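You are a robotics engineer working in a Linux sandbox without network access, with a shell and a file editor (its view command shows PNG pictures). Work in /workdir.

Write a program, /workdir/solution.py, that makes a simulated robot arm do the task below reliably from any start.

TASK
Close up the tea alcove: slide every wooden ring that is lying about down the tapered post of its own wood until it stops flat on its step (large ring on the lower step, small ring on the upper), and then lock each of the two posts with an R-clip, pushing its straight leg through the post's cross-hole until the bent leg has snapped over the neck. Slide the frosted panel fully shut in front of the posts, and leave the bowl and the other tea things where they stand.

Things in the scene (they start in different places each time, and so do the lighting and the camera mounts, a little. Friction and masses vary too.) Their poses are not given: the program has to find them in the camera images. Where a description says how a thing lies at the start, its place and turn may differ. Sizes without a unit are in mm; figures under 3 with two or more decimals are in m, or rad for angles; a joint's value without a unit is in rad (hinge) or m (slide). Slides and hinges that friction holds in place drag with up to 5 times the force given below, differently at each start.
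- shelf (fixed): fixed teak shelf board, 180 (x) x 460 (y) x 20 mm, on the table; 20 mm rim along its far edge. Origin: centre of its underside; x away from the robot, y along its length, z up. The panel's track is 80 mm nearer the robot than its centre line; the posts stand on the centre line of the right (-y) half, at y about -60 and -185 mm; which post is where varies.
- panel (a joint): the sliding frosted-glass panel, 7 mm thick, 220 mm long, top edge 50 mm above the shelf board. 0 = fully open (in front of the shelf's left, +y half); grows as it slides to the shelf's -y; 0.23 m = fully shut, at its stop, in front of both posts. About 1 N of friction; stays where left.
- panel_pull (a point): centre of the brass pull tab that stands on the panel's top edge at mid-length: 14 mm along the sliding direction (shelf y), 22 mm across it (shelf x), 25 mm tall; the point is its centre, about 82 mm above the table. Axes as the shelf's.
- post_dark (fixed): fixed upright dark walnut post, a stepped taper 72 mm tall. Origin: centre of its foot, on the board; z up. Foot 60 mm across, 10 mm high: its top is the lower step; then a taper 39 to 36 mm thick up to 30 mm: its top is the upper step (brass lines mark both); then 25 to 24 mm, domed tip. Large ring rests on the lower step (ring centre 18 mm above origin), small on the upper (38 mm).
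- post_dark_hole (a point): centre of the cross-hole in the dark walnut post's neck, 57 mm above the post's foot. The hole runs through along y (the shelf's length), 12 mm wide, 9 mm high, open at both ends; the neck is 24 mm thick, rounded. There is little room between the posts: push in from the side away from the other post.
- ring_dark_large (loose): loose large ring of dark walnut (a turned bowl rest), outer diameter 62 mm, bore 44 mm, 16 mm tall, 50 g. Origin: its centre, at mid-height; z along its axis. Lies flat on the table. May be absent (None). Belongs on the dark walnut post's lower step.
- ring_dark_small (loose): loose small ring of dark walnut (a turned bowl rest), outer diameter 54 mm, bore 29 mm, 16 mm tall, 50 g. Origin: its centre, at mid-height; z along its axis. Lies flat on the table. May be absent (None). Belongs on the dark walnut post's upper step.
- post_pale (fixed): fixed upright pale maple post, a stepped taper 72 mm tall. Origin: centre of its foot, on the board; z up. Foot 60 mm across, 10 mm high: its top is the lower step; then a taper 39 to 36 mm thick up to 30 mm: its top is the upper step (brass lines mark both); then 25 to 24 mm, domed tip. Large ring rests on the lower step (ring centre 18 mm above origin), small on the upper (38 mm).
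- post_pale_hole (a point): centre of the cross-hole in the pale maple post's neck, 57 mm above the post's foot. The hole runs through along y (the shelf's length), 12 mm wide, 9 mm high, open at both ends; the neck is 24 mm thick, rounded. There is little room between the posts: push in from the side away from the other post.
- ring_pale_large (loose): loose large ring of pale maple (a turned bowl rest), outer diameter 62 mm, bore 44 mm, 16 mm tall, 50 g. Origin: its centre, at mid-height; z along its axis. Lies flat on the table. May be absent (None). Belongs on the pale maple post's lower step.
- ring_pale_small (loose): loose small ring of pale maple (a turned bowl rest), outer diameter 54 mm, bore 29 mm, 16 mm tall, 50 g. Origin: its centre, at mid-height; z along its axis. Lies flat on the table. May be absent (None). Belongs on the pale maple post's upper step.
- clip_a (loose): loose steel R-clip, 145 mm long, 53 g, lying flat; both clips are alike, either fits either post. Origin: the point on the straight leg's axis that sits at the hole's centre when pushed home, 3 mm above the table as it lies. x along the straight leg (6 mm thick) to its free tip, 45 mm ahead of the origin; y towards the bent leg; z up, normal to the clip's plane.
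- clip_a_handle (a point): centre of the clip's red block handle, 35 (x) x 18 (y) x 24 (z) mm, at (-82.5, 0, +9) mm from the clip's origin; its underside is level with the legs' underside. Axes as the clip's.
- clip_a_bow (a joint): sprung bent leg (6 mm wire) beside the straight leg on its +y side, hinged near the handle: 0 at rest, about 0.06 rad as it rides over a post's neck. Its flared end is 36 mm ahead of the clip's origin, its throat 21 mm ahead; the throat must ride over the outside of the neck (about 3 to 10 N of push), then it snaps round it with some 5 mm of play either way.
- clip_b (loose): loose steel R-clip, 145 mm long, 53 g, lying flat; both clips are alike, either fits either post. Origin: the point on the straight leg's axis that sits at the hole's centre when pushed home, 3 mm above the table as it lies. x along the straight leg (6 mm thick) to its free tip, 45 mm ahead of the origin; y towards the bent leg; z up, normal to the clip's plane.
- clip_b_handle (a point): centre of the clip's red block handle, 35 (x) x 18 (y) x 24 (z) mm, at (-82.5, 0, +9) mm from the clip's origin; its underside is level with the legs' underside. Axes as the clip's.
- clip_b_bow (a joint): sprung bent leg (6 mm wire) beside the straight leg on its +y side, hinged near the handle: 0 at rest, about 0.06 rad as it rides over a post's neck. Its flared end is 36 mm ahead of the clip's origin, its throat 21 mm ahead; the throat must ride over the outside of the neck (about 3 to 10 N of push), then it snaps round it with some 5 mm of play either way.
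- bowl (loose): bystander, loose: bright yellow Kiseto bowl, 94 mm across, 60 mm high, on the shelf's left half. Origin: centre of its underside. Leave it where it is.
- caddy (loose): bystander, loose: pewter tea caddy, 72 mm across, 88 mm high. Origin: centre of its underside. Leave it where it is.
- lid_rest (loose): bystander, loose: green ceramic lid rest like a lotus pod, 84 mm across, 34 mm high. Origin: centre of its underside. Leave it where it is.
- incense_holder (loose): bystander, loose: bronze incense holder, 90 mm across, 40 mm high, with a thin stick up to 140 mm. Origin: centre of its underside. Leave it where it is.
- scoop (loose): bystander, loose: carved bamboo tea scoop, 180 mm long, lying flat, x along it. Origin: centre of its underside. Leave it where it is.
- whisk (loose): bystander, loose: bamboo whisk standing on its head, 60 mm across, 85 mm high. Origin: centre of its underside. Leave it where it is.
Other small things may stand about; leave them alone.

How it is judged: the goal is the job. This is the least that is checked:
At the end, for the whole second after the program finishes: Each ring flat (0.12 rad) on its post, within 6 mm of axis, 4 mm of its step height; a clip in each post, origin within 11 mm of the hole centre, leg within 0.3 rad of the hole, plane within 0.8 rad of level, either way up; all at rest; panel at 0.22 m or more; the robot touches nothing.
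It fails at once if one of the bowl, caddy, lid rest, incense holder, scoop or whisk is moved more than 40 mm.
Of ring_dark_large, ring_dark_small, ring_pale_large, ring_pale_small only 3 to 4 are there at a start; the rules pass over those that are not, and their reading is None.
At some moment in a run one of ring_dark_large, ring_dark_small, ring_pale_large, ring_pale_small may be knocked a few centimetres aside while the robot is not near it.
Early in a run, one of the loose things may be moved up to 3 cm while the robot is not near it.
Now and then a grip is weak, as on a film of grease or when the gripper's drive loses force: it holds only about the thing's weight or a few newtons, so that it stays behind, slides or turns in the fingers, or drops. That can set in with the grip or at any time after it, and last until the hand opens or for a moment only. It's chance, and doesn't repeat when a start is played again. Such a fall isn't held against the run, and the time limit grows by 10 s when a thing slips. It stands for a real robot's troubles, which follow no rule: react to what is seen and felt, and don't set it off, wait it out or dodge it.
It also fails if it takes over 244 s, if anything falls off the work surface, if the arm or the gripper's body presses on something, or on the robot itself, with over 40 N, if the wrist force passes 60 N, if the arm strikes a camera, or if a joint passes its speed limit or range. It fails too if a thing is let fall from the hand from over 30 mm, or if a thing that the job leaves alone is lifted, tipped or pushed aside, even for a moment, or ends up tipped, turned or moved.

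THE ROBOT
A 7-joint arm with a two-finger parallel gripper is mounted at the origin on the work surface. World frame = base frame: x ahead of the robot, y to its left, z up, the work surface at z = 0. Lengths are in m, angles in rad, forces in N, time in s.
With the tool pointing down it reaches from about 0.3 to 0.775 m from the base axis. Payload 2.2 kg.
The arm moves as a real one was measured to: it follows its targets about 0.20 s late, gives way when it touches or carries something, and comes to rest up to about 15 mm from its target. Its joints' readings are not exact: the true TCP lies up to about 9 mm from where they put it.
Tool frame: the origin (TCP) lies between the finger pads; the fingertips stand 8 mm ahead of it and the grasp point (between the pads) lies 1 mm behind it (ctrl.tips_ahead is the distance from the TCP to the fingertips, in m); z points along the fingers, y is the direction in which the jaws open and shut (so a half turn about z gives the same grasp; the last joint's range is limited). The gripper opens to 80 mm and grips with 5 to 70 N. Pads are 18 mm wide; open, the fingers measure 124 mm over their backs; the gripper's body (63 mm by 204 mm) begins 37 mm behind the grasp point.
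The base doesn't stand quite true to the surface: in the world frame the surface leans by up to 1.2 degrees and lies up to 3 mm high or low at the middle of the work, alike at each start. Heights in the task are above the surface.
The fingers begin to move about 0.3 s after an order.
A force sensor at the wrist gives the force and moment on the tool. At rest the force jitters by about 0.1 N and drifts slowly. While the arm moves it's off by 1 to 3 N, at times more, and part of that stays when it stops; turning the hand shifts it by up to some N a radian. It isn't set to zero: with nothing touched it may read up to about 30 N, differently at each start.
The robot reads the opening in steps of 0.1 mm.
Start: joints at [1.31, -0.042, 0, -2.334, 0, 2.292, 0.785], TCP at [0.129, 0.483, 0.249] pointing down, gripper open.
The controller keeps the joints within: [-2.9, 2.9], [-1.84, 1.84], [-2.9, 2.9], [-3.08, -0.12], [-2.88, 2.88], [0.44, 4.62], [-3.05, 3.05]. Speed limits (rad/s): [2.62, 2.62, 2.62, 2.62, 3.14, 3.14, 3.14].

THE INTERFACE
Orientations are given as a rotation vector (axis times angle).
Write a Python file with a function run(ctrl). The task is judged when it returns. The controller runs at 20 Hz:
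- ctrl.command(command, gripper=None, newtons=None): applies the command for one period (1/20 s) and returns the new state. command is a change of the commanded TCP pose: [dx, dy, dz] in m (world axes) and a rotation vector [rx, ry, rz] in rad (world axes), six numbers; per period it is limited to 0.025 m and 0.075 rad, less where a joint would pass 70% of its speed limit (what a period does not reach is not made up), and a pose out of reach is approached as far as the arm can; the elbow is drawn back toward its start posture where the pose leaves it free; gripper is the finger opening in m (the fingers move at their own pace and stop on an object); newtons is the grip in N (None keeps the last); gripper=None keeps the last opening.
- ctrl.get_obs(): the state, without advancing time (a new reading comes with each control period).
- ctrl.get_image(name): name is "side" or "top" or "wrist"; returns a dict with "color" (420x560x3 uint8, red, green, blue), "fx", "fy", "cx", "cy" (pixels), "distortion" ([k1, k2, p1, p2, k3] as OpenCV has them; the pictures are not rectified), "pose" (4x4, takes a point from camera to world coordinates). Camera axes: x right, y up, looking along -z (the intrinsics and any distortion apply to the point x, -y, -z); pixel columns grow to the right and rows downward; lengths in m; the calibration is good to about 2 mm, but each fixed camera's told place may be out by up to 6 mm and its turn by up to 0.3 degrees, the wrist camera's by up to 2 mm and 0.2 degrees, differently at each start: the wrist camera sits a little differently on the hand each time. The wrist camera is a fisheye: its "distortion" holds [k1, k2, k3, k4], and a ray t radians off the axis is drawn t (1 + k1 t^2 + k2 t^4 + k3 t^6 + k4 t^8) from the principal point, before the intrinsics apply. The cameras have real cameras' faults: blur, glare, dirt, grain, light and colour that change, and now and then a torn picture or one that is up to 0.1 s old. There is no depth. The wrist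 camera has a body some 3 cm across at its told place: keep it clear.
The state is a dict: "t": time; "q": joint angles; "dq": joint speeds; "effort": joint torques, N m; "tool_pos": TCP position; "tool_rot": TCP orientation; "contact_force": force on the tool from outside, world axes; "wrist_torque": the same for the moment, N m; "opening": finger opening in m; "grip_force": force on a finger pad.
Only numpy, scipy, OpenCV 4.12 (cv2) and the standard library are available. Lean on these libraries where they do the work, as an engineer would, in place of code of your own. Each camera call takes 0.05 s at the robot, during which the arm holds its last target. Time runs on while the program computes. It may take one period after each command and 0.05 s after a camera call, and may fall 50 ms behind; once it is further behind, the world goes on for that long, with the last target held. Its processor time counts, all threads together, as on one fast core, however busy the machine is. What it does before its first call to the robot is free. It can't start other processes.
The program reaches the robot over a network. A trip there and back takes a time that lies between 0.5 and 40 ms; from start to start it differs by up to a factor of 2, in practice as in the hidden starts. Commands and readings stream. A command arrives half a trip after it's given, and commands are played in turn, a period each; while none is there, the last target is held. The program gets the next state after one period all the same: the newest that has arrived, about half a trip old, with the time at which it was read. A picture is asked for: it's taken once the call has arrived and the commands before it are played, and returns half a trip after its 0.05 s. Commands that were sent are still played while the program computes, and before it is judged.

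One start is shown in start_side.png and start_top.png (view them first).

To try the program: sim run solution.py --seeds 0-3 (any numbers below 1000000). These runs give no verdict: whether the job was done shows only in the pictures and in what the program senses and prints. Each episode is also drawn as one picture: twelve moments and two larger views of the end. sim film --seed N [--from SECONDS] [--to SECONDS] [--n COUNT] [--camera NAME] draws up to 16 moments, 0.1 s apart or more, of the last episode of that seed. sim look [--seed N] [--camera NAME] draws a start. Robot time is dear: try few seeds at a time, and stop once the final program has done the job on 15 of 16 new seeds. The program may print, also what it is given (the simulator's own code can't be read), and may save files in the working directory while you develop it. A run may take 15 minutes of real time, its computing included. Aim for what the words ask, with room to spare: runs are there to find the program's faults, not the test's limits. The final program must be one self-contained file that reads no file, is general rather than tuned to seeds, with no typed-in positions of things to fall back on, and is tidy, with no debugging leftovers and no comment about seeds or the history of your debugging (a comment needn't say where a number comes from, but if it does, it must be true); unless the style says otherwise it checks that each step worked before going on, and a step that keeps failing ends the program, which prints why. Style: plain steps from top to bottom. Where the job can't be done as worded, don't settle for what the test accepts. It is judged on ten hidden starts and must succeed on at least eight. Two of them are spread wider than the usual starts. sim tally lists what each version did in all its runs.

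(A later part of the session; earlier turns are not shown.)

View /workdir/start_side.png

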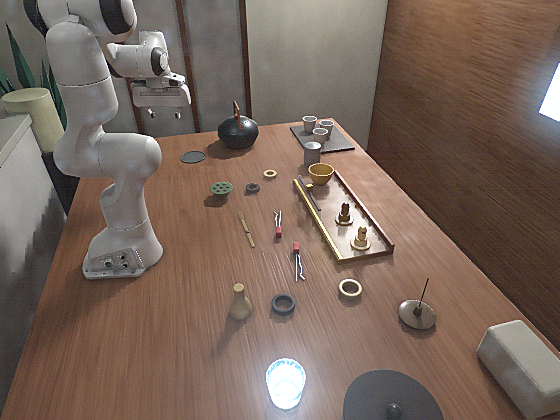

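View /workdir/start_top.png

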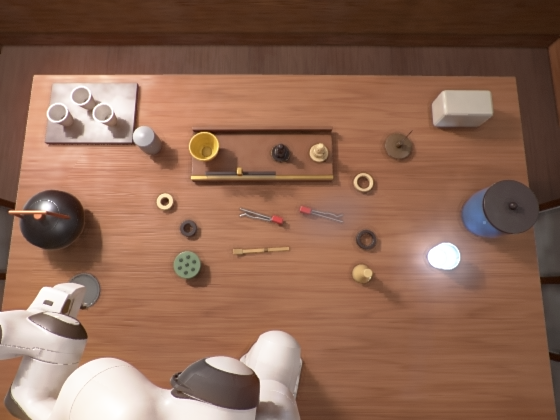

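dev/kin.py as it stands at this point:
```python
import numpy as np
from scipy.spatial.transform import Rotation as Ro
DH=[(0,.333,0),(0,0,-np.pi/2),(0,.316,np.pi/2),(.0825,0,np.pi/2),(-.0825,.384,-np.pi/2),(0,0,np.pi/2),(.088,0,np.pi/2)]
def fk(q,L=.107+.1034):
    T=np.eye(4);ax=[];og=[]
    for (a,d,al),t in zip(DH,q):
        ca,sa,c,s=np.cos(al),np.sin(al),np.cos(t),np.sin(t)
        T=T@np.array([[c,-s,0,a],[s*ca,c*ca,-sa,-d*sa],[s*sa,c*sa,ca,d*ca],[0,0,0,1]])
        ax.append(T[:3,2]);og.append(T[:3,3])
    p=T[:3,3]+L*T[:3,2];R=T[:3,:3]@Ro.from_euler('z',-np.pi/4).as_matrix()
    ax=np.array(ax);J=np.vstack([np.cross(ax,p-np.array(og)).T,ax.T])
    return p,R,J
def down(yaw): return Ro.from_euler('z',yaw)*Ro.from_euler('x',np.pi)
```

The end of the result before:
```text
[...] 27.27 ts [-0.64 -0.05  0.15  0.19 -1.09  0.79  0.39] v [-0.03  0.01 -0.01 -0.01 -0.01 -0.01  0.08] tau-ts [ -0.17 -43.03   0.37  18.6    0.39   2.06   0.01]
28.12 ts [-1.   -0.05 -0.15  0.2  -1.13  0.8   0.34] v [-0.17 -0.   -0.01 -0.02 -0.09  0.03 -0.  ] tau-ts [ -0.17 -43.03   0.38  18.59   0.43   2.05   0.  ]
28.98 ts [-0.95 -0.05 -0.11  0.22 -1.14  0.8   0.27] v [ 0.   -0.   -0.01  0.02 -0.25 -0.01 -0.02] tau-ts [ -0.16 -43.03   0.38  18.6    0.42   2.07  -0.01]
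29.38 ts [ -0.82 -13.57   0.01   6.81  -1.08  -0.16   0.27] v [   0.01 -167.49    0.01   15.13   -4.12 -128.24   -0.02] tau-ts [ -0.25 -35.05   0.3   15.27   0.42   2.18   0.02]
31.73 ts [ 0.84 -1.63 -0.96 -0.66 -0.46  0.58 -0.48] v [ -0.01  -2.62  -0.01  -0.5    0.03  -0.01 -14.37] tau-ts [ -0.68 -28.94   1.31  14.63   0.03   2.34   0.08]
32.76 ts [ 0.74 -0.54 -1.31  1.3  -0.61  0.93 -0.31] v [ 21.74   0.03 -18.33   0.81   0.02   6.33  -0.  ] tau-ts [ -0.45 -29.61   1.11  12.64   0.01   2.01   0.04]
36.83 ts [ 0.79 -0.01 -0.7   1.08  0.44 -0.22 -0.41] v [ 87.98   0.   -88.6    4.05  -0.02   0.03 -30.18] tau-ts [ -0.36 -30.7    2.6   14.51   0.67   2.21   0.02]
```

```bash
cd /workdir; cat > dev/arm.py <<'E'
from kin import *
q0=np.array([1.31,-.042,0,-2.334,0,2.292,.785]);L=.2112
Kq=np.diag([40,30,50,25,35,25,10.]);Kx=np.diag([400,400,400,15,15,15.])
Dq=np.diag([4,6,5,5,3,2,1.]);Dx=np.diag([37,37,37,2,2,2.])
MASS=[4.97,.65,3.23,3.59,1.23,1.67,.74+.9];COM=[(0,0,-.05),(0,-.03,0),(.027,.04,-.066),(-.053,.104,.027),(-.012,.04,-.04),(.06,-.014,-.01),(0,0,.11)]
def mass(q):
    T=np.eye(4);ax=[];og=[];M=np.eye(7)*.1
    for i,((a,d,al),t) in enumerate(zip(DH,q)):
        ca,sa,c,s=np.cos(al),np.sin(al),np.cos(t),np.sin(t)
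        T=T@np.array([[c,-s,0,a],[s*ca,c*ca,-sa,-d*sa],[s*sa,c*sa,ca,d*ca],[0,0,0,1]])
        ax.append(T[:3,2]);og.append(T[:3,3]);cm=T[:3,:3]@COM[i]+T[:3,3]
        A=np.array(ax);Jv=np.cross(A,cm-np.array(og));M[:i+1,:i+1]+=MASS[i]*Jv@Jv.T+.005*MASS[i]*A@A.T
    return M
class Fake:
    def __init__(s,f=(1.1,1.2,1.,1.2,1.1,.65,.38),bias=(0,1.15,0,-.45,0,-.2,0),delay=.06):
        s.q=q0.copy();s.qd=q0.copy();s.v=np.zeros(7);s.t=0;s.f=np.array(f);s.b=np.array(bias);s.h=[q0.copy()]*60;s.d=int(delay/.005);s.lam=np.zeros(7);s.tips_ahead=.008
    def get_obs(s):
        p,R,J=fk(s.q,L);return dict(t=s.t,q=s.q.copy(),dq=s.v.copy(),tool_pos=p,tool_rot=Ro.from_matrix(R).as_rotvec(),contact_force=np.zeros(3),wrist_torque=np.zeros(3),opening=.08,grip_force=0)
    def command(s,c,gripper=None,newtons=None):
        p,R,J=fk(s.qd,L);p=p+c[:3];R=Ro.from_rotvec(c[3:])*Ro.from_matrix(R);old=s.qd
        qd=s.qd+.055*(np.eye(7)-np.linalg.pinv(J)@J)@((q0-s.qd)*[0,0,1,0,0,0,0])
        for it in range(2):
            pp,RR,J=fk(qd,L);qd=qd+np.linalg.pinv(J)@np.r_[p-pp,(R*Ro.from_matrix(RR).inv()).as_rotvec()]
        s.qd=qd;J=fk(s.q,L)[2];K=J.T@Kx@J+Kq;D=J.T@Dx@J+Dq;M=mass(s.q);dt=.005;A=np.linalg.inv(M+dt*D)
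        for k in range(10):
            s.h.append(old+(qd-old)*(k+1)/10);s.h.pop(0)
            v=A@(M@s.v+dt*(K@(s.h[-1-s.d]-s.q)+s.b+s.lam))
            for it in range(4):
                for j in range(7):
                    n=min(max(s.lam[j]-v[j]/(A[j,j]*dt),-s.f[j]),s.f[j]);v=v+A[:,j]*dt*(n-s.lam[j]);s.lam[j]=n
            s.v=v;s.q=s.q+dt*v
        s.t+=.05;return s.get_obs()
if __name__=='__main__':
    import pickle
    np.set_printoptions(precision=2,suppress=True,linewidth=200)
    log,ims=pickle.load(open('data/ex1.pkl','rb'))
    for dl in (.04,.07,.1,.13):
        a=Fake(delay=dl);pp=a.get_obs()['tool_pos'];yy=1.31;E=[]
        for p,y,o in log:
            r=a.command(np.r_[p-pp,0,0,y-yy]);pp,yy=p,y;E.append(np.r_[r['tool_pos']-o['tool_pos'],(Ro.from_rotvec(r['tool_rot'])*Ro.from_rotvec(o['tool_rot']).inv()).as_rotvec()])
        E=np.array(E)*1e3;print(dl,np.sqrt((E**2).mean(0)),np.median(abs(E),0))
E
time python3 dev/arm.py
```

```text
0.04 [ 4.46  7.56  2.57  5.02  4.77 38.98] [2.64 1.05 0.74 4.84 4.2  1.73]
0.07 [ 3.04  4.52  1.77  4.88  4.61 23.47] [2.57 0.97 0.63 4.83 4.21 1.54]
0.1 [2.14 1.85 1.18 4.82 4.5  8.44] [2.05 0.95 0.58 4.83 4.21 1.19]
0.13 [2.45 2.52 1.18 4.86 4.47 9.06] [2.14 0.95 0.58 4.84 4.21 1.28]

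real	0m6.401s
user	0m6.947s
sys	0m0.040s
```

```bash
cd /workdir; cat > dev/tune.py <<'E'
import sys;sys.path.insert(0,'dev')
from arm import *
from multiprocessing import Pool
F=np.array([1.1,1.2,1.,1.2,1.,.65,.38]);B=np.array([0,-1.15,0,.45,0,.2,0])
def trial(P,verbose=False):
  ff,eps,ki,kp,lead,lagn,cap=P;res=[]
  for sc,dl in((1,.115),(.75,.14),(1.25,.115)):
    a=Fake(delay=dl,bias=np.array((0,1.15,0,-.45,0,-.2,0))*(2-sc)**2);a.f=a.f*sc;o=a.get_obs();S=dict(o=o,I=np.zeros(6),c=np.r_[o['tool_pos'],0,0,1.31],h=[np.r_[o['tool_pos'],0,0,1.31]]*8)
    def step(r):
        o=S['o'];h=S['h'];h.append(r);_,R,J=fk(o['q'],L);Ji=np.linalg.pinv(J);K=J.T@Kx@J+Kq
        rl=h[-1-lagn];e=np.r_[rl[:3]-o['tool_pos'],(down(rl[5])*Ro.from_matrix(R).inv()).as_rotvec()]
        v=(r-h[-2])*20;eq=Ji@e;vq=Ji@v
        s=np.clip(eq/eps+vq/.01,-1,1)
        fast=np.linalg.norm(h[-1][:3]-h[-7][:3])+.2*abs(h[-1][5]-h[-7][5])>.02
        ec=J@np.clip(eq,-cap,cap)
        if not fast:S['I']+=ki*.05*ec
        else:S['I']*=.9
        c=r+lead*v+J@np.linalg.solve(K,ff*F*s+B)+S['I']+kp*ec
        d=c-S['c'];S['c']=c;S['o']=o=a.command(d)
        R=Ro.from_rotvec(o['tool_rot']);tip=[.127,0,0]
        return o['tool_pos']+R.apply(tip)-rl[:3]-down(rl[5]).apply(tip)
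    out=[]
    for tg,V in (([.45,.1,.2,0],.3),([.45,.1,.05,0],.2),([.63,-.3,.15,1.57],.3),([.63,-.3,.09,1.57],.15),([.632,-.3,.092,1.57],.1),([.632,-.27,.092,1.57],.02),([.632,-.27,.090,1.57],.1),([.4,-.2,.06,.3],.3)):
        r0=S['h'][-1];r1=np.r_[tg[:3],0,0,tg[3]];n=int(max(np.linalg.norm((r1-r0)[:3])/V,abs(r1[5]-r0[5])/.8,.3)*20)+1
        E=[step(r0+(r1-r0)*(1-np.cos(np.pi*i/n))/2) for i in range(1,n+1)]
        W=np.array([step(r1) for i in range(24)])*1e3;W=np.linalg.norm(W,axis=1)
        out.append([W[6],W[10],W[14:].mean(),W[20:].max(),np.abs(np.array(E)[:,[0,2]]).max()*1e3 if V==.02 else 0])
    out=np.array(out)
    if verbose:print(out.T.round(1))
    res.append(np.r_[out[:,:4].mean(0),out[:,4].max()])
  return np.mean(res,0)
if __name__=='__main__':
    import itertools
    Ps=[(ff,eps,ki,kp,.08,3,.01) for ff in (.5,.75,1.) for eps in (.002,.005) for ki in (1.5,3,5) for kp in (0,.6)]
    for P,r in zip(Ps,Pool(4).map(trial,Ps)):print(P,r.round(2))
E
export OMP_NUM_THREADS=1; time python3 dev/tune.py
```

```text
(0.5, 0.002, 1.5, 0, 0.08, 3, 0.01) [4.7  3.85 3.11 3.1  4.72]
(0.5, 0.002, 1.5, 0.6, 0.08, 3, 0.01) [4.91 3.76 3.09 3.23 5.49]
(0.5, 0.002, 3, 0, 0.08, 3, 0.01) [4.84 4.06 3.32 3.42 6.18]
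(0.5, 0.002, 3, 0.6, 0.08, 3, 0.01) [4.86 3.96 2.99 3.09 5.34]
(0.5, 0.002, 5, 0, 0.08, 3, 0.01) [4.37 4.71 4.56 4.74 6.62]
(0.5, 0.002, 5, 0.6, 0.08, 3, 0.01) [4.87 5.43 4.34 5.01 6.84]
(0.5, 0.005, 1.5, 0, 0.08, 3, 0.01) [4.73 3.91 3.04 3.03 4.36]
(0.5, 0.005, 1.5, 0.6, 0.08, 3, 0.01) [4.87 3.69 3.08 3.22 5.14]
(0.5, 0.005, 3, 0, 0.08, 3, 0.01) [4.91 4.23 3.45 3.49 6.93]
(0.5, 0.005, 3, 0.6, 0.08, 3, 0.01) [4.91 4.05 3.06 3.21 6.  ]
(0.5, 0.005, 5, 0, 0.08, 3, 0.01) [4.37 4.85 4.44 4.65 5.87]
(0.5, 0.005, 5, 0.6, 0.08, 3, 0.01) [4.8  5.34 4.19 4.81 7.53]
(0.75, 0.002, 1.5, 0, 0.08, 3, 0.01) [4.48 3.27 2.55 2.55 3.19]
(0.75, 0.002, 1.5, 0.6, 0.08, 3, 0.01) [4.83 3.52 3.04 3.42 3.46]
(0.75, 0.002, 3, 0, 0.08, 3, 0.01) [4.1  3.31 2.97 2.91 2.96]
(0.75, 0.002, 3, 0.6, 0.08, 3, 0.01) [4.89 4.4  3.75 4.18 4.28]
(0.75, 0.002, 5, 0, 0.08, 3, 0.01) [4.94 4.96 4.53 4.6  6.26]
(0.75, 0.002, 5, 0.6, 0.08, 3, 0.01) [5.35 6.26 5.12 5.68 4.94]
(0.75, 0.005, 1.5, 0, 0.08, 3, 0.01) [4.49 3.36 2.59 2.56 3.31]
(0.75, 0.005, 1.5, 0.6, 0.08, 3, 0.01) [4.65 3.64 2.98 3.21 3.35]
(0.75, 0.005, 3, 0, 0.08, 3, 0.01) [4.26 3.23 3.   2.98 2.97]
(0.75, 0.005, 3, 0.6, 0.08, 3, 0.01) [4.47 4.32 3.43 3.66 3.79]
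(0.75, 0.005, 5, 0, 0.08, 3, 0.01) [4.53 4.67 4.24 4.26 4.22]
(0.75, 0.005, 5, 0.6, 0.08, 3, 0.01) [5.2  6.44 5.03 5.82 5.87]
(1.0, 0.002, 1.5, 0, 0.08, 3, 0.01) [4.68 3.11 2.6  2.64 2.84]
(1.0, 0.002, 1.5, 0.6, 0.08, 3, 0.01) [6.07 4.19 4.23 5.26 3.93]
(1.0, 0.002, 3, 0, 0.08, 3, 0.01) [4.33 3.52 3.29 3.33 1.75]
(1.0, 0.002, 3, 0.6, 0.08, 3, 0.01) [5.52 5.66 4.74 5.72 4.54]
(1.0, 0.002, 5, 0, 0.08, 3, 0.01) [5.16 4.77 4.68 4.82 4.17]
(1.0, 0.002, 5, 0.6, 0.08, 3, 0.01) [6.49 8.27 6.75 8.13 5.68]
(1.0, 0.005, 1.5, 0, 0.08, 3, 0.01) [4.75 3.32 2.73 2.74 3.18]
(1.0, 0.005, 1.5, 0.6, 0.08, 3, 0.01) [5.29 4.24 3.79 4.41 3.51]
(1.0, 0.005, 3, 0, 0.08, 3, 0.01) [4.32 3.55 3.24 3.1  2.13]
(1.0, 0.005, 3, 0.6, 0.08, 3, 0.01) [4.73 5.06 4.05 4.55 2.64]
(1.0, 0.005, 5, 0, 0.08, 3, 0.01) [5.07 5.24 4.66 4.69 3.76]
(1.0, 0.005, 5, 0.6, 0.08, 3, 0.01) [6.78 7.37 6.42 7.65 5.1 ]

real	0m27.318s
user	1m44.003s
sys	0m0.087s
```

```bash
cd /workdir; export OMP_NUM_THREADS=1; sed -i 's/W=np.array(\[step(r1) for i in range(24)\])\*1e3;/W=np.array([step(r1) for i in range(24)])*1e3;verbose==2 and sc==1 and print(W.T.round(1));/' dev/tune.py; python3 -c "
import sys;sys.path.insert(0,'dev')
from tune import *
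np.set_printoptions(linewidth=200,suppress=True)
trial((.75,.003,1.5,0,.08,3,.01),2)"
```

```text
[[-0.1  0.6  1.2  1.3  0.8  0.2 -0.4 -0.8 -1.1 -1.1 -0.8 -0.4 -0.   0.4  0.7  0.9  1.   0.9  0.8  0.6  0.4  0.2  0.2  0.3]
 [-7.9 -8.  -7.7 -6.2 -3.2  0.4  3.7  6.3  7.6  7.5  6.1  3.9  1.4 -0.7 -2.3 -3.3 -3.5 -3.  -1.8 -0.3  1.   2.   2.4  2.1]
 [ 3.1  2.   0.9  0.1 -0.3 -0.3 -0.2 -0.1 -0.   0.   0.1  0.1  0.1  0.2  0.2  0.3  0.4  0.6  0.7  0.7  0.8  0.9  1.   1.1]]
[[-6.6 -5.8 -4.7 -3.2 -1.8 -0.6  0.3  0.8  1.2  1.5  1.6  1.8  2.   1.9  1.8  1.6  1.4  1.2  1.1  0.9  0.8  0.7  0.6  0.5]
 [-1.2 -1.3 -1.2 -0.9 -0.5 -0.1  0.2  0.5  0.6  0.7  0.7  0.8  0.8  0.8  0.8  0.8  0.8  0.8  0.8  0.8  0.8  0.8  0.8  0.8]
 [-1.8 -4.6 -7.3 -8.5 -8.  -6.7 -4.9 -3.1 -1.5 -0.1  0.8  1.5  1.8  1.9  1.8  1.6  1.4  1.3  1.1  1.   0.9  0.7  0.7  0.6]]
[[-3.3 -2.7 -2.1 -1.5 -1.3 -1.  -0.9 -0.7 -0.7 -0.7 -0.8 -0.9 -1.  -1.1 -1.1 -1.2 -1.2 -1.2 -1.2 -1.2 -1.2 -1.1 -1.1 -1.1]
 [-3.2 -3.1 -3.  -2.3 -1.1 -0.1  0.4  0.7  0.8  1.   1.   1.1  1.1  1.1  1.1  1.1  1.1  1.1  1.2  1.2  1.3  1.3  1.4  1.5]
 [ 0.6 -0.  -0.6 -1.2 -1.6 -1.8 -2.  -2.1 -2.2 -2.2 -2.3 -2.5 -2.6 -2.8 -3.  -3.2 -3.5 -3.7 -4.  -4.2 -4.4 -4.7 -4.9 -5.1]]
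[[ -1.2  -1.5  -1.9  -2.3  -1.9  -0.8   0.2   0.9   1.3   1.7   2.    2.2   2.4   2.6   2.6   2.6   2.5   2.5   2.4   2.4   2.4   2.3   2.2   2.1]
 [  1.6   2.    2.4   2.6   2.4   1.8   1.3   0.9   0.6   0.4   0.2   0.1  -0.   -0.2  -0.2  -0.2  -0.1  -0.1   0.    0.1   0.1   0.1   0.1  -0.1]
 [ -1.9  -6.4 -11.4 -14.6 -14.8 -13.7 -11.9  -9.6  -7.2  -5.   -3.   -1.6  -0.5  -0.2  -0.1  -0.1  -0.1  -0.1  -0.1  -0.1  -0.   -0.   -0.   -0.1]]
[[ 1.1  1.2  1.3  1.4  1.4  1.3  1.3  1.4  1.5  1.6  1.6  1.7  1.8  1.9  2.   2.1  2.2  2.3  2.3  2.3  2.1  1.9  1.6  1.5]
 [-1.3 -1.5 -1.6 -1.6 -1.6 -1.6 -1.6 -1.6 -1.5 -1.4 -1.3 -1.2 -1.2 -1.1 -1.1 -1.1 -1.  -1.  -1.1 -1.2 -1.4 -1.5 -1.5 -1.4]
 [-0.9 -0.8 -0.6 -0.6 -0.7 -0.8 -1.  -1.1 -1.3 -1.3 -1.3 -1.2 -1.  -0.8 -0.6 -0.4 -0.2  0.   0.2  0.2  0.2  0.2  0.  -0. ]]
[[ 3.   2.8  2.6  2.5  2.4  2.3  2.1  1.8  1.6  1.3  1.1  0.9  0.8  0.6  0.5  0.5  0.5  0.5  0.4  0.4  0.4  0.4  0.4  0.5]
 [-0.1 -0.2 -0.2 -0.2 -0.1 -0.1 -0.   0.   0.1  0.1  0.1  0.1  0.1  0.1  0.1  0.2  0.2  0.2  0.1  0.1  0.1  0.1  0.  -0. ]
 [ 2.1  2.3  2.4  2.5  2.5  2.3  2.1  1.9  1.6  1.4  1.2  1.   0.9  0.8  0.7  0.6  0.6  0.6  0.6  0.6  0.6  0.6  0.6  0.6]]
[[ 0.5  0.4  0.4  0.4  0.3  0.2  0.2  0.2  0.2  0.2  0.2  0.2  0.2  0.2  0.2  0.2  0.2  0.2  0.2  0.2  0.2  0.2  0.2  0.2]
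 [-0.3 -0.3 -0.3 -0.3 -0.2 -0.2 -0.2 -0.2 -0.2 -0.2 -0.2 -0.2 -0.2 -0.2 -0.2 -0.2 -0.2 -0.2 -0.2 -0.2 -0.2 -0.2 -0.2 -0.2]
 [ 1.7  1.6  1.3  1.   0.8  0.7  0.7  0.7  0.7  0.7  0.7  0.7  0.7  0.7  0.7  0.7  0.7  0.7  0.7  0.8  0.8  0.7  0.7  0.7]]
[[ 0.1 -0.3 -0.7 -0.6 -0.3 -0.2 -0.2 -0.2 -0.2 -0.2 -0.1 -0.   0.1  0.2  0.3  0.4  0.5  0.6  0.6  0.6  0.6  0.7  0.7  0.8]
 [ 1.1  2.1  2.7  2.8  2.7  2.5  2.1  1.6  1.3  1.   0.9  0.8  0.7  0.7  0.7  0.8  0.8  0.8  0.9  0.9  0.9  0.9  0.9  1. ]
 [-6.5 -5.9 -5.4 -4.8 -4.3 -3.9 -3.6 -3.4 -3.2 -3.  -2.8 -2.5 -2.3 -2.1 -1.9 -1.7 -1.5 -1.4 -1.5 -1.5 -1.5 -1.5 -1.5 -1.5]]
[[ 3.7  4.9  2.2 12.   2.3  3.   0.8  4.2]
 [ 6.2  2.   2.7  3.6  2.5  1.6  0.8  2.9]
 [ 2.4  1.8  4.4  2.4  2.4  0.8  0.8  1.9]
 [ 2.6  1.4  5.5  2.4  2.5  0.8  0.8  1.9]
 [ 0.   0.   0.   0.   0.   3.2  0.   0. ]]
[[ 4.7  9.   4.  13.7  4.   1.2  0.9  4.7]
 [ 8.7  1.9  4.7  3.6  3.7  1.2  0.8  3.1]
 [ 2.8  1.   4.3  4.4  1.8  0.8  0.8  2.5]
 [ 2.6  1.1  4.2  4.   1.6  0.6  0.8  2.4]
 [ 0.   0.   0.   0.   0.   1.7  0.   0. ]]
[[4.6 3.3 1.9 9.9 1.9 6.2 1.4 4.3]
 [6.8 2.  2.5 5.3 1.6 6.4 1.4 3.3]
 [3.5 2.9 3.7 4.  1.3 6.  1.5 2.3]
 [3.  2.9 4.5 3.9 1.6 5.9 1.5 2.2]
 [0.  0.  0.  0.  0.  4.8 0.  0. ]]
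```

```bash
cd /workdir; cat > dev/tune.py <<'E'
import sys;sys.path.insert(0,'dev')
from arm import *
from multiprocessing import Pool
F=np.array([1.1,1.2,1.,1.2,1.,.65,.38]);B=np.array([0,-1.15,0,.45,0,.2,0])
names='ff tau v0 ki kir kp lead acc kd cap nul wr'.split()
P0=np.array([.8,.4,.008,2,1,.2,.03,.008,.03,.003,1.,.7])
def trial(P,verbose=False):
  ff,tau,v0,ki,kir,kp,lead,acc,kd,cap,nul,wr=P;res=[];lagn=4
  for sc,dl in((1,.115),(.8,.135),(1.2,.115)):
    a=Fake(delay=dl,bias=np.array((0,1.15,0,-.45,0,-.2,0))*(2-sc)**2);a.f=a.f*sc;o=a.get_obs();S=dict(o=o,I=np.zeros(6),c=np.r_[o['tool_pos'],0,0,1.31],h=[np.r_[o['tool_pos'],0,0,1.31]]*8)
    tip=np.array([0,.127,0])
    def step(r):
        o=S['o'];h=S['h'];h.append(r);_,R,J=fk(o['q'],L);Ji=np.linalg.pinv(J);K=J.T@Kx@J+Kq
        rl=h[-1-lagn];er=(down(rl[5])*Ro.from_matrix(R).inv()).as_rotvec()
        et=rl[:3]+down(rl[5]).apply(tip)-o['tool_pos']-R@tip
        e=np.r_[et-np.cross(wr*er,R@tip),wr*er]
        v=(r-h[-2])*20;ac=(r-2*h[-2]+h[-3])*400
        vn=-(np.eye(7)-Ji@J)[:,2]*o['q'][2]*1.1*nul
        s=np.clip((Ji@(e/tau+v)+vn)/v0,-1,1)
        fast=np.linalg.norm(h[-1][:3]-h[-7][:3])+.2*abs(h[-1][5]-h[-7][5])>.02
        ep=np.clip(et,-cap,cap)
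        if not fast:S['I']+=.05*np.r_[ki*ep,kir*np.clip(er,-.01,.01)]
        else:S['I']*=.9
        vl=(h[-lagn]-h[-2-lagn])*10
        c=r+lead*v+np.r_[acc*ac[:3],0,0,0]+J@np.linalg.solve(K,ff*F*s+B)+S['I']+np.r_[kp*ep+kd*np.clip((vl-J@o['dq'])[:3],-.05,.05),0,0,0]
        d=c-S['c'];S['c']=c;S['o']=o=a.command(d)
        R=Ro.from_rotvec(o['tool_rot']);rl=h[-lagn]
        return o['tool_pos']+R.apply(tip)-rl[:3]-down(rl[5]).apply(tip)
    out=[]
    for tg,V in (([.45,.1,.2,0],.25),([.45,.1,.05,0],.15),([.63,-.3,.15,.1],.25),([.63,-.3,.09,.1],.08),([.632,-.3,.092,.1],.1),([.632,-.27,.092,.1],.02),([.632,-.27,.090,.1],.1),([.4,-.2,.06,1.3],.25)):
        r0=S['h'][-1];r1=np.r_[tg[:3],0,0,tg[3]];n=int(max(np.linalg.norm((r1-r0)[:3])/V,abs(r1[5]-r0[5])/.7,.3)*20)+1
        E=[step(r0+(r1-r0)*(u**3*(10-15*u+6*u*u))) for u in np.arange(1,n+1)/n]
        W=np.array([step(r1) for i in range(22)])*1e3;verbose==2 and sc==1 and print(W.T.round(1));W=np.linalg.norm(W,axis=1)
        out.append([W[3:7].mean(),W[7:12].mean(),W[12:].mean(),W[18:].max(),np.abs(np.array(E)[:,[0,2]]).max()*1e3 if V==.02 else 0])
    out=np.array(out)
    if verbose:print(out.T.round(1))
    res.append(np.r_[out[:,:4].mean(0),out[:,4].max()])
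  return np.mean(res,0)
if __name__=='__main__':
    np.set_printoptions(linewidth=200,suppress=True,precision=4)
    rng=np.random.default_rng(0);mu=np.log(P0);sg=np.full(len(mu),.5);sg[0]=.2;pool=Pool(4)
    for g in range(12):
        X=mu+sg*rng.normal(size=(32,len(mu)));X[0]=mu;r=np.array(pool.map(trial,np.exp(X)));c=r@[.3,.5,1,1,.4];k=np.argsort(c)[:8]
        print(g,r[0].round(2),np.exp(mu),flush=True);mu=X[k].mean(0);sg=.7*sg+.3*X[k].std(0)
    trial(np.exp(mu),2)
E
export OMP_NUM_THREADS=1; time python3 dev/tune.py
```

```text
0 [2.15 1.39 0.93 0.91 2.87] [0.8   0.4   0.008 2.    1.    0.2   0.03  0.008 0.03  0.003 1.    0.7  ]
1 [2.11 1.45 0.97 0.89 2.69] [0.9214 0.3423 0.008  1.7869 0.9665 0.2389 0.0243 0.008  0.0234 0.0028 0.66   0.5841]
2 [2.1  1.45 1.03 1.   2.09] [0.9303 0.4777 0.0065 1.6114 1.1045 0.2311 0.0229 0.0062 0.021  0.0031 0.6256 0.5209]
3 [1.98 1.36 0.94 0.91 2.42] [0.8944 0.4271 0.006  1.7204 1.0045 0.2403 0.0206 0.0062 0.0243 0.0035 0.6036 0.7197]
4 [1.92 1.27 0.82 0.74 2.01] [0.923  0.4096 0.0054 1.7682 1.22   0.2587 0.0234 0.0057 0.0278 0.0034 0.6467 0.5968]
5 [1.9  1.27 0.83 0.79 2.4 ] [0.8772 0.4174 0.0047 2.1108 1.2507 0.2591 0.0178 0.005  0.0284 0.0033 0.6021 0.4997]
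6 [1.89 1.24 0.81 0.78 2.35] [0.8803 0.4219 0.0036 2.1285 1.0671 0.2392 0.0182 0.0056 0.0325 0.0038 0.5511 0.4348]
7 [1.87 1.22 0.76 0.72 2.47] [0.8769 0.385  0.004  1.9608 0.9888 0.2715 0.017  0.0048 0.0407 0.0041 0.4175 0.4549]
8 [1.79 1.18 0.72 0.71 2.53] [0.8417 0.4038 0.0038 1.9539 0.8304 0.3774 0.0194 0.0051 0.0484 0.0039 0.4166 0.4014]
9 [1.73 1.17 0.72 0.71 2.29] [0.8688 0.3827 0.0032 1.9739 0.7937 0.3397 0.022  0.0045 0.0495 0.0044 0.5065 0.4006]
10 [1.67 1.19 0.72 0.71 2.25] [0.8467 0.3604 0.0031 2.012  0.7205 0.3807 0.0236 0.0039 0.0556 0.005  0.5384 0.389 ]
11 [1.63 1.18 0.69 0.68 2.11] [0.853  0.3629 0.0035 2.1021 0.7086 0.3852 0.0271 0.0038 0.062  0.0049 0.644  0.417 ]
[[ 1.5  1.9  2.2  2.   1.9  1.7  1.5  1.3  1.1  0.9  0.7  0.5  0.3  0.1 -0.  -0.1 -0.1 -0.1 -0.2 -0.2 -0.2 -0.3]
 [-2.  -1.7 -1.4 -0.9 -0.4 -0.1  0.1  0.1 -0.  -0.1 -0.1 -0.   0.   0.1  0.2  0.2  0.1  0.  -0.1 -0.1 -0.1 -0. ]
 [ 2.9  2.9  2.9  2.7  2.5  2.3  2.   1.8  1.7  1.6  1.6  1.5  1.4  1.3  1.3  1.3  1.2  1.   0.7  0.3 -0.  -0.1]]
[[-1.4 -0.6 -0.3 -0.2 -0.3 -0.3 -0.3 -0.2 -0.2 -0.2 -0.2 -0.2 -0.2 -0.2 -0.2 -0.2 -0.1 -0.1 -0.1 -0.1 -0.   0. ]
 [-0.2  0.1  0.2  0.3  0.3  0.3  0.3  0.3  0.3  0.3  0.2  0.2  0.2  0.2  0.3  0.3  0.3  0.2  0.2  0.2  0.1  0.1]
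 [ 5.4  3.6  2.3  1.6  1.4  1.3  1.2  1.1  1.   0.9  0.9  0.8  0.7  0.7  0.6  0.5  0.5  0.4  0.4  0.3  0.3  0.2]]
[[-4.8 -3.5 -2.2 -1.  -0.   0.7  1.1  1.3  1.2  1.   0.7  0.5  0.5  0.4  0.5  0.5  0.5  0.5  0.4  0.4  0.4  0.4]
 [ 0.1 -0.1  0.   0.4  0.7  1.   1.   0.9  0.6  0.2 -0.  -0.2 -0.3 -0.2 -0.1 -0.1 -0.   0.   0.   0.1  0.2  0.2]
 [ 3.5  3.1  2.7  2.4  2.1  1.8  1.5  1.2  0.8  0.5  0.3  0.2  0.1 -0.  -0.1 -0.1 -0.1 -0.2 -0.2 -0.2 -0.2 -0.3]]
[[-0.8 -0.6 -0.2  0.4  0.9  1.1  1.3  1.5  1.7  1.7  1.4  1.1  0.8  0.5  0.3  0.2  0.2  0.1  0.1  0.  -0.  -0.1]
 [-0.2 -0.4 -0.7 -1.  -1.2 -1.1 -0.8 -0.3  0.   0.3  0.3  0.2 -0.  -0.3 -0.6 -0.6 -0.5 -0.5 -0.4 -0.4 -0.4 -0.3]
 [-1.5 -1.8 -1.5 -0.7  0.1  0.7  1.1  1.3  1.1  0.9  0.6  0.3  0.  -0.1 -0.1 -0.1 -0.2 -0.2 -0.3 -0.3 -0.4 -0.4]]
[[-1.2 -1.  -0.6 -0.2  0.1  0.2  0.3  0.2  0.1 -0.1 -0.3 -0.4 -0.4 -0.4 -0.4 -0.3 -0.3 -0.2 -0.2 -0.2 -0.2 -0.1]
 [ 0.   0.1  0.4  0.7  0.9  1.1  1.1  1.   0.9  0.7  0.5  0.3  0.2  0.1  0.1  0.  -0.  -0.1 -0.1 -0.   0.1  0.2]
 [-0.9 -0.6 -0.2  0.1  0.3  0.3  0.3  0.2  0.1  0.  -0.  -0.   0.   0.1  0.2  0.3  0.5  0.5  0.5  0.5  0.5  0.4]]
[[-0.2 -0.3 -0.3 -0.2 -0.2 -0.2 -0.2 -0.2 -0.2 -0.2 -0.2 -0.2 -0.2 -0.2 -0.2 -0.2 -0.2 -0.2 -0.2 -0.3 -0.3 -0.3]
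 [ 0.6  0.5  0.5  0.6  0.6  0.6  0.6  0.6  0.6  0.6  0.6  0.6  0.6  0.6  0.6  0.6  0.6  0.6  0.6  0.6  0.5  0.5]
 [-0.   0.   0.   0.   0.   0.   0.   0.   0.   0.   0.   0.   0.   0.   0.   0.   0.   0.   0.   0.   0.   0. ]]
[[ 0.   0.  -0.  -0.  -0.1 -0.1 -0.1 -0.1 -0.1 -0.1 -0.1 -0.1 -0.1 -0.1 -0.1 -0.1 -0.1 -0.1 -0.2 -0.2 -0.2 -0.2]
 [ 0.2  0.2  0.2  0.1  0.1  0.2  0.2  0.2  0.2  0.2  0.2  0.2  0.2  0.2  0.2  0.2  0.2  0.2  0.2  0.2  0.2  0.1]
 [ 1.5  1.4  1.1  0.7  0.3  0.  -0.1 -0.1 -0.1 -0.1 -0.1 -0.1 -0.1 -0.1 -0.1 -0.1 -0.1 -0.1 -0.1 -0.1 -0.1 -0.1]]
[[ 1.7  1.2  0.7  0.4  0.3  0.3  0.3  0.3  0.3  0.3  0.3  0.3  0.3  0.3  0.2  0.  -0.1 -0.2 -0.3 -0.3 -0.2 -0.2]
 [-1.5 -0.3  0.1  0.2  0.2  0.2  0.2  0.2  0.3  0.3  0.4  0.4  0.5  0.4  0.2  0.  -0.2 -0.2 -0.2 -0.   0.2  0.4]
 [ 1.   1.   1.   1.1  1.1  1.1  1.1  1.1  1.1  1.1  1.1  1.1  1.1  1.1  1.   1.   0.9  0.8  0.7  0.6  0.5  0.4]]
[[3.  1.4 2.3 1.6 1.  0.6 0.4 1.1]
 [1.9 1.  1.2 1.7 0.7 0.7 0.2 1.2]
 [0.9 0.5 0.5 0.6 0.5 0.6 0.2 0.9]
 [0.7 0.4 0.6 0.5 0.6 0.6 0.2 0.8]
 [0.  0.  0.  0.  0.  1.5 0.  0. ]]
[[2.4 1.1 1.1 2.1 0.4 0.9 0.5 1.5]
 [1.2 0.5 1.8 2.2 0.4 0.7 0.4 1.2]
 [1.  0.8 1.  1.1 0.2 0.8 0.3 0.7]
 [1.1 1.  1.1 1.1 0.3 0.8 0.3 0.6]
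 [0.  0.  0.  0.  0.  0.8 0.  0. ]]
[[4.2 4.  4.3 1.  0.9 0.4 0.9 1.4]
 [2.1 2.8 1.6 1.1 0.7 0.3 0.4 1.3]
 [1.  1.2 0.5 0.8 0.4 0.3 0.4 1.2]
 [0.8 1.1 0.6 0.8 0.5 0.4 0.4 1.1]
 [0.  0.  0.  0.  0.  3.6 0.  0. ]]

real	5m33.134s
user	21m11.470s
sys	0m0.143s
```

```bash
cd /workdir; python3 -c "
import pickle,cv2,numpy as np
log,ims=pickle.load(open('data/ex1.pkl','rb'))
def crop(k,x,y,w=150,h=150,s=4):
    c=ims[k][0]['color'][y:y+h,x:x+w,::-1]; c=(255*np.clip(c/170.,0,1)**.8).astype('u1')
    return cv2.resize(c,None,fx=s,fy=s,interpolation=cv2.INTER_CUBIC)
L=[crop('b',330,70),crop('c',200,60),crop('d',220,60),crop('d3',280,130),crop('e',230,140),crop('g',215,0),crop('j',160,150),crop('l',240,70),crop('l',240,160)]
cv2.imwrite('m.png',np.vstack([np.hstack(L[i*3:i*3+3]) for i in range(3)]))
"
```

View /workdir/m.png

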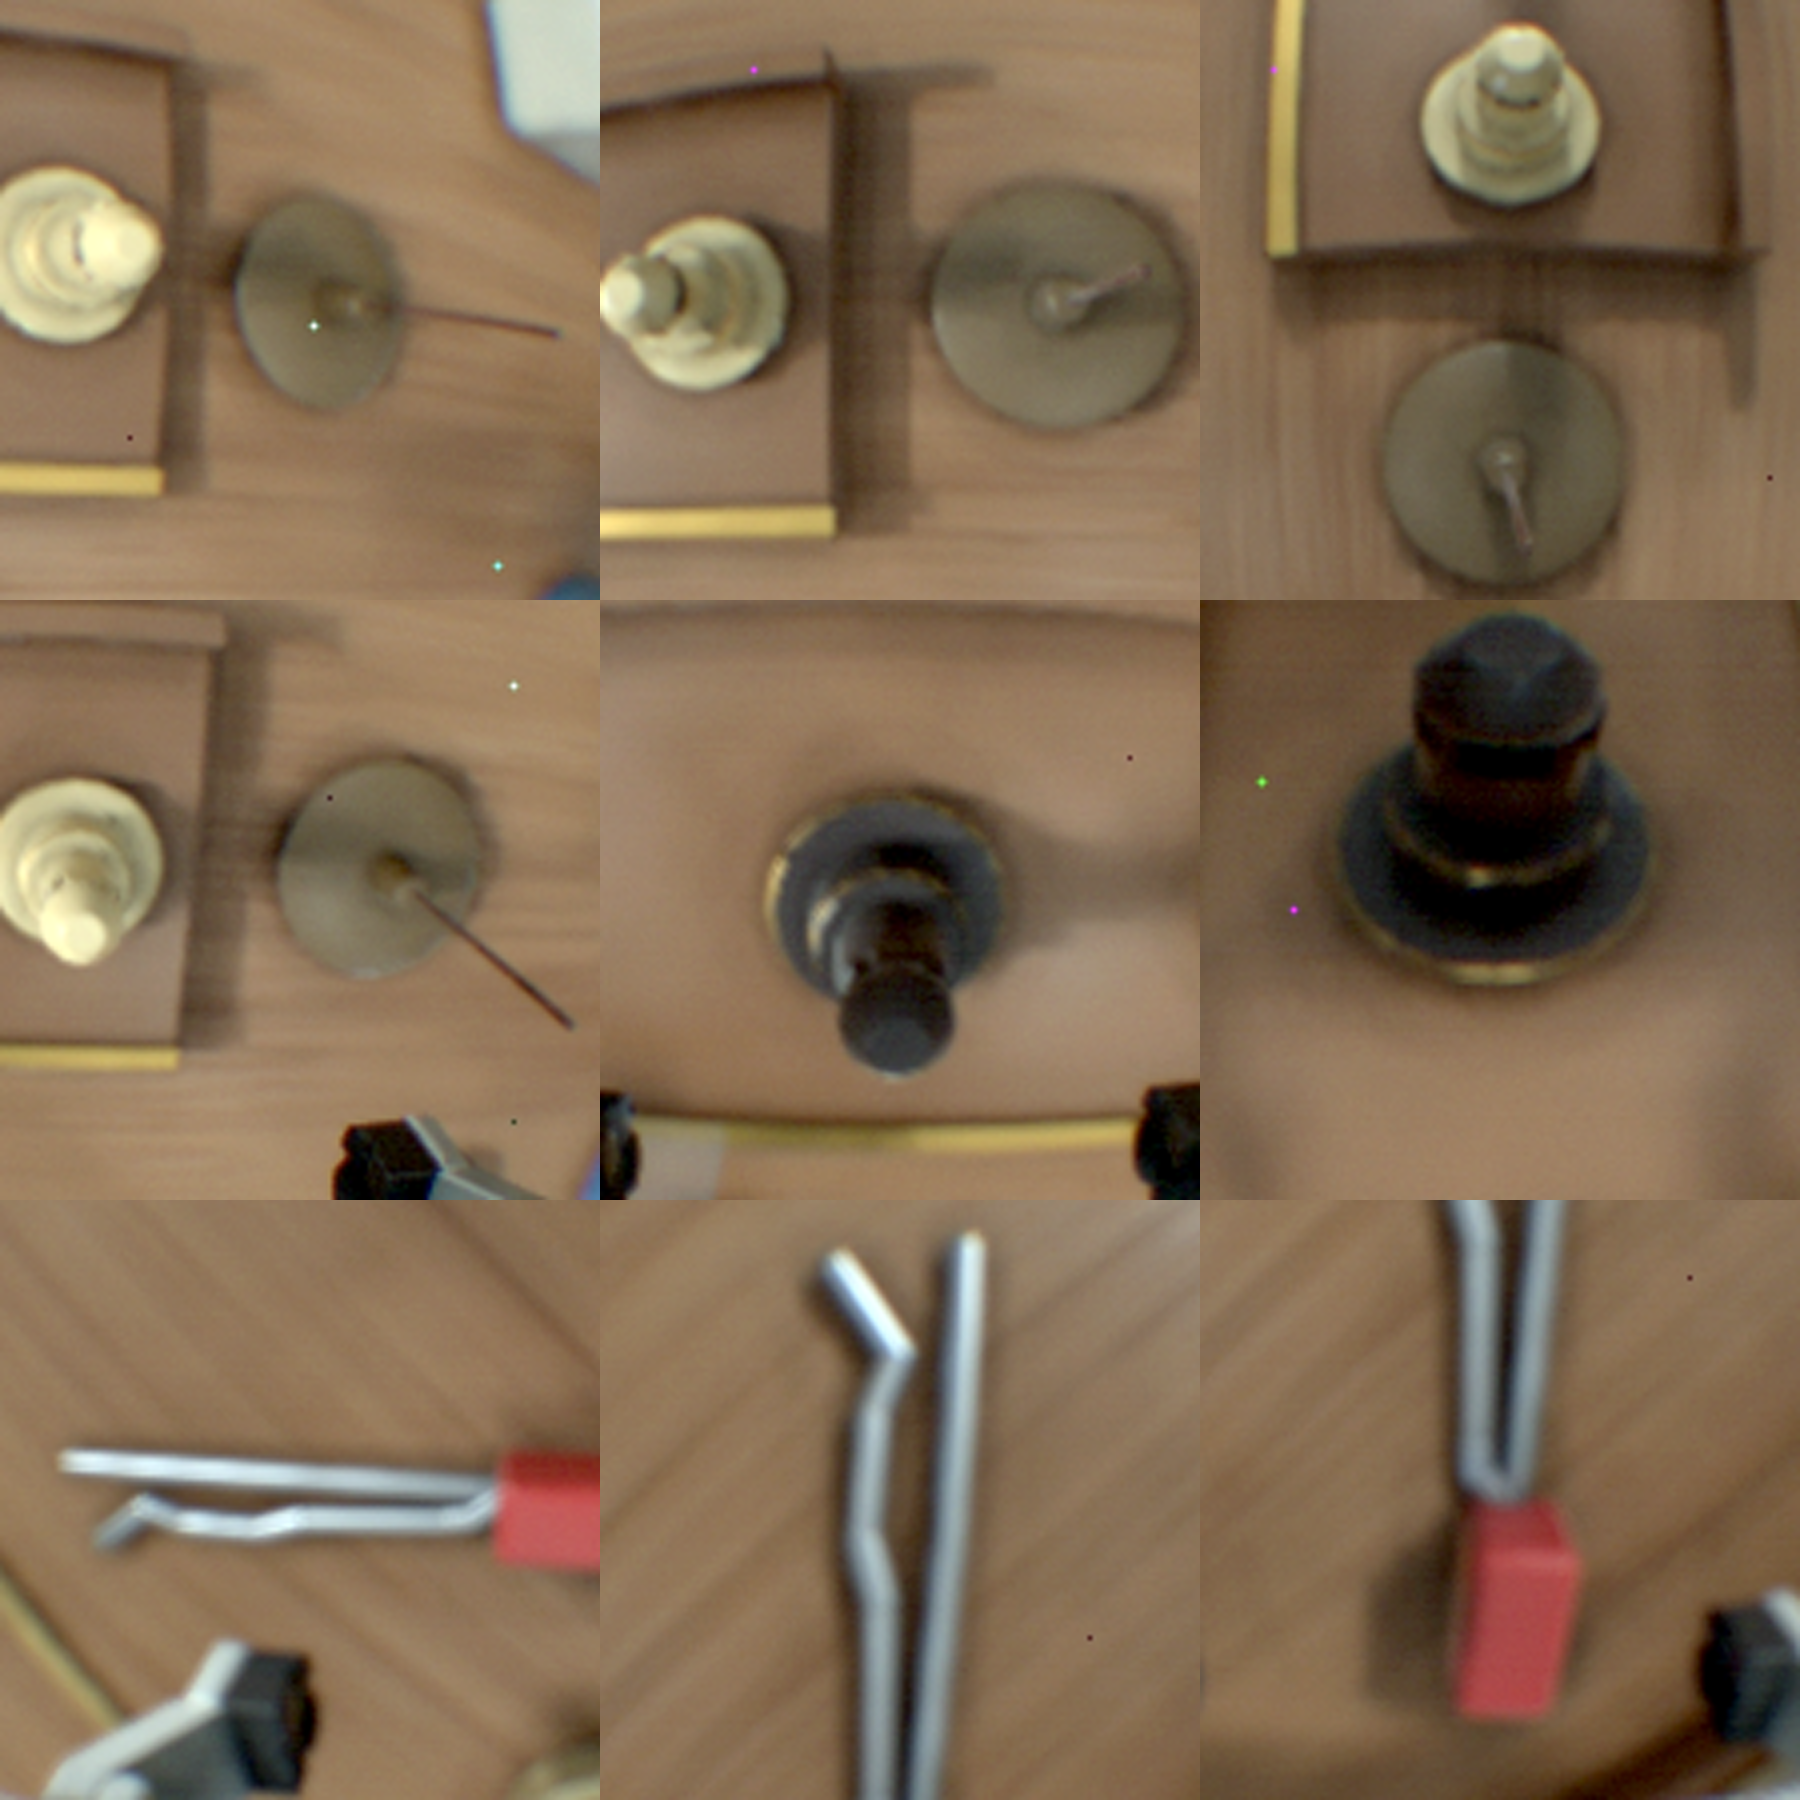

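```bash
cd /workdir; cat > dev/cam.py <<'E'
import numpy as np,cv2
def proj(im,P):
    P=np.asarray(P,float);T=im['pose']; c=(P-T[:3,3])@T[:3,:3]*[1,-1,-1];D=im['distortion']
    if len(D)==4:
        r=np.hypot(c[...,0],c[...,1])+1e-12;t=np.arctan2(r,c[...,2]);f=t*np.polyval([*D[::-1],1],t*t)/r;x,y=c[...,0]*f,c[...,1]*f
    else:
        x,y=c[...,0]/c[...,2],c[...,1]/c[...,2]
        k1,k2,p1,p2,k3=D; r=x*x+y*y; f=1+k1*r+k2*r*r+k3*r**3
        x,y=x*f+2*p1*x*y+p2*(r+2*x*x),y*f+p1*(r+2*y*y)+2*p2*x*y
    return np.stack([im['fx']*x+im['cx'],im['fy']*y+im['cy']],-1)
def ortho(im,c,yaw,hx,hy,res):
    X,Y=np.meshgrid(np.arange(hx,-hx,-res),np.arange(hy,-hy,-res),indexing='ij');cs,sn=np.cos(yaw),np.sin(yaw)
    uv=proj(im,np.stack([c[0]+cs*X-sn*Y,c[1]+sn*X+cs*Y,0*X+c[2]],-1)).astype('f4')
    return cv2.remap(im['color'],uv[...,0],uv[...,1],cv2.INTER_CUBIC)
E
cat > dev/an3.py <<'E'
import pickle,sys;sys.path.insert(0,'dev')
from cam import *
from scipy.optimize import least_squares
np.set_printoptions(precision=4,suppress=True)
log,ims=pickle.load(open('data/ex1.pkl','rb'))
org={'b':(330,70),'c':(200,60),'d':(220,60),'d3':(280,130),'e':(230,140),'g':(215,0),'j':(160,150),'l':(240,70)}
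def tri(n,d):
    r=least_squares(lambda P:np.concatenate([proj(ims[k][0],P)-(np.array(org[k])+(np.array(v)%600+.5)/4-.5) for k,v in d.items()]),[.6,-.3,.05]);print(n,r.x,r.fun.round(1))
tri('tip',dict(b=(557,333),c=(1145,270),d=(1527,548),d3=(573,1025)))
tri('knob',dict(b=(352,303),c=(1055,300),d=(1503,460),d3=(398,880)))
tri('dish',dict(b=(322,302),c=(1058,303),d=(1504,463),d3=(380,868)))
tri('post',dict(b=(135,243),c=(625,295),d=(1518,45),d3=(80,940)))
tri('corner',dict(b=(160,480),c=(833,521),d=(1283,255),d3=(178,1058)))
tri('dark',dict(e=(897,1040),g=(1515,645)))
tri('cliptip',dict(j=(62,1460),l=(974,1232)))
o=[ortho(ims[k][0],[.485+.0,-.084,.003],2.39,.14,.06,.0002)[:950] for k in 'jkl']
cv2.imwrite('m.png',(np.hstack(o)[...,::-1]*1.4).clip(0,255).astype('u1'))
E
python3 dev/an3.py
```

View /workdir/m.png

```text
tip [ 0.6378 -0.4104  0.1441] [ 0.1  0.9  0.3 -0.1  0.4 -0.3 -0.3 -0.1]
knob [ 0.6388 -0.4089  0.0337] [-1.3  0.6  0.9 -0.1  1.6 -0.4  0.2  1.4]
dish [ 0.6388 -0.4128  0.0098] [-0.3  0.6  0.6  0.3  0.7 -0.9  0.5 -0.1]
post [ 0.6406 -0.2864  0.0931] [-0.5  1.2 -0.5  0.2  0.2 -1.   1.7 -1.2]
corner [ 0.5609 -0.3323  0.0223] [-0.1  0.5  0.7 -0.2 -0.3 -1.3  0.6 -0.5]
dark [ 0.6428 -0.1575  0.0954] [ 0.6  1.  -0.5  0.7]
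cliptip [0.4041 0.0135 0.007 ] [ 0.4  0.1  0.2 -0.3]
```

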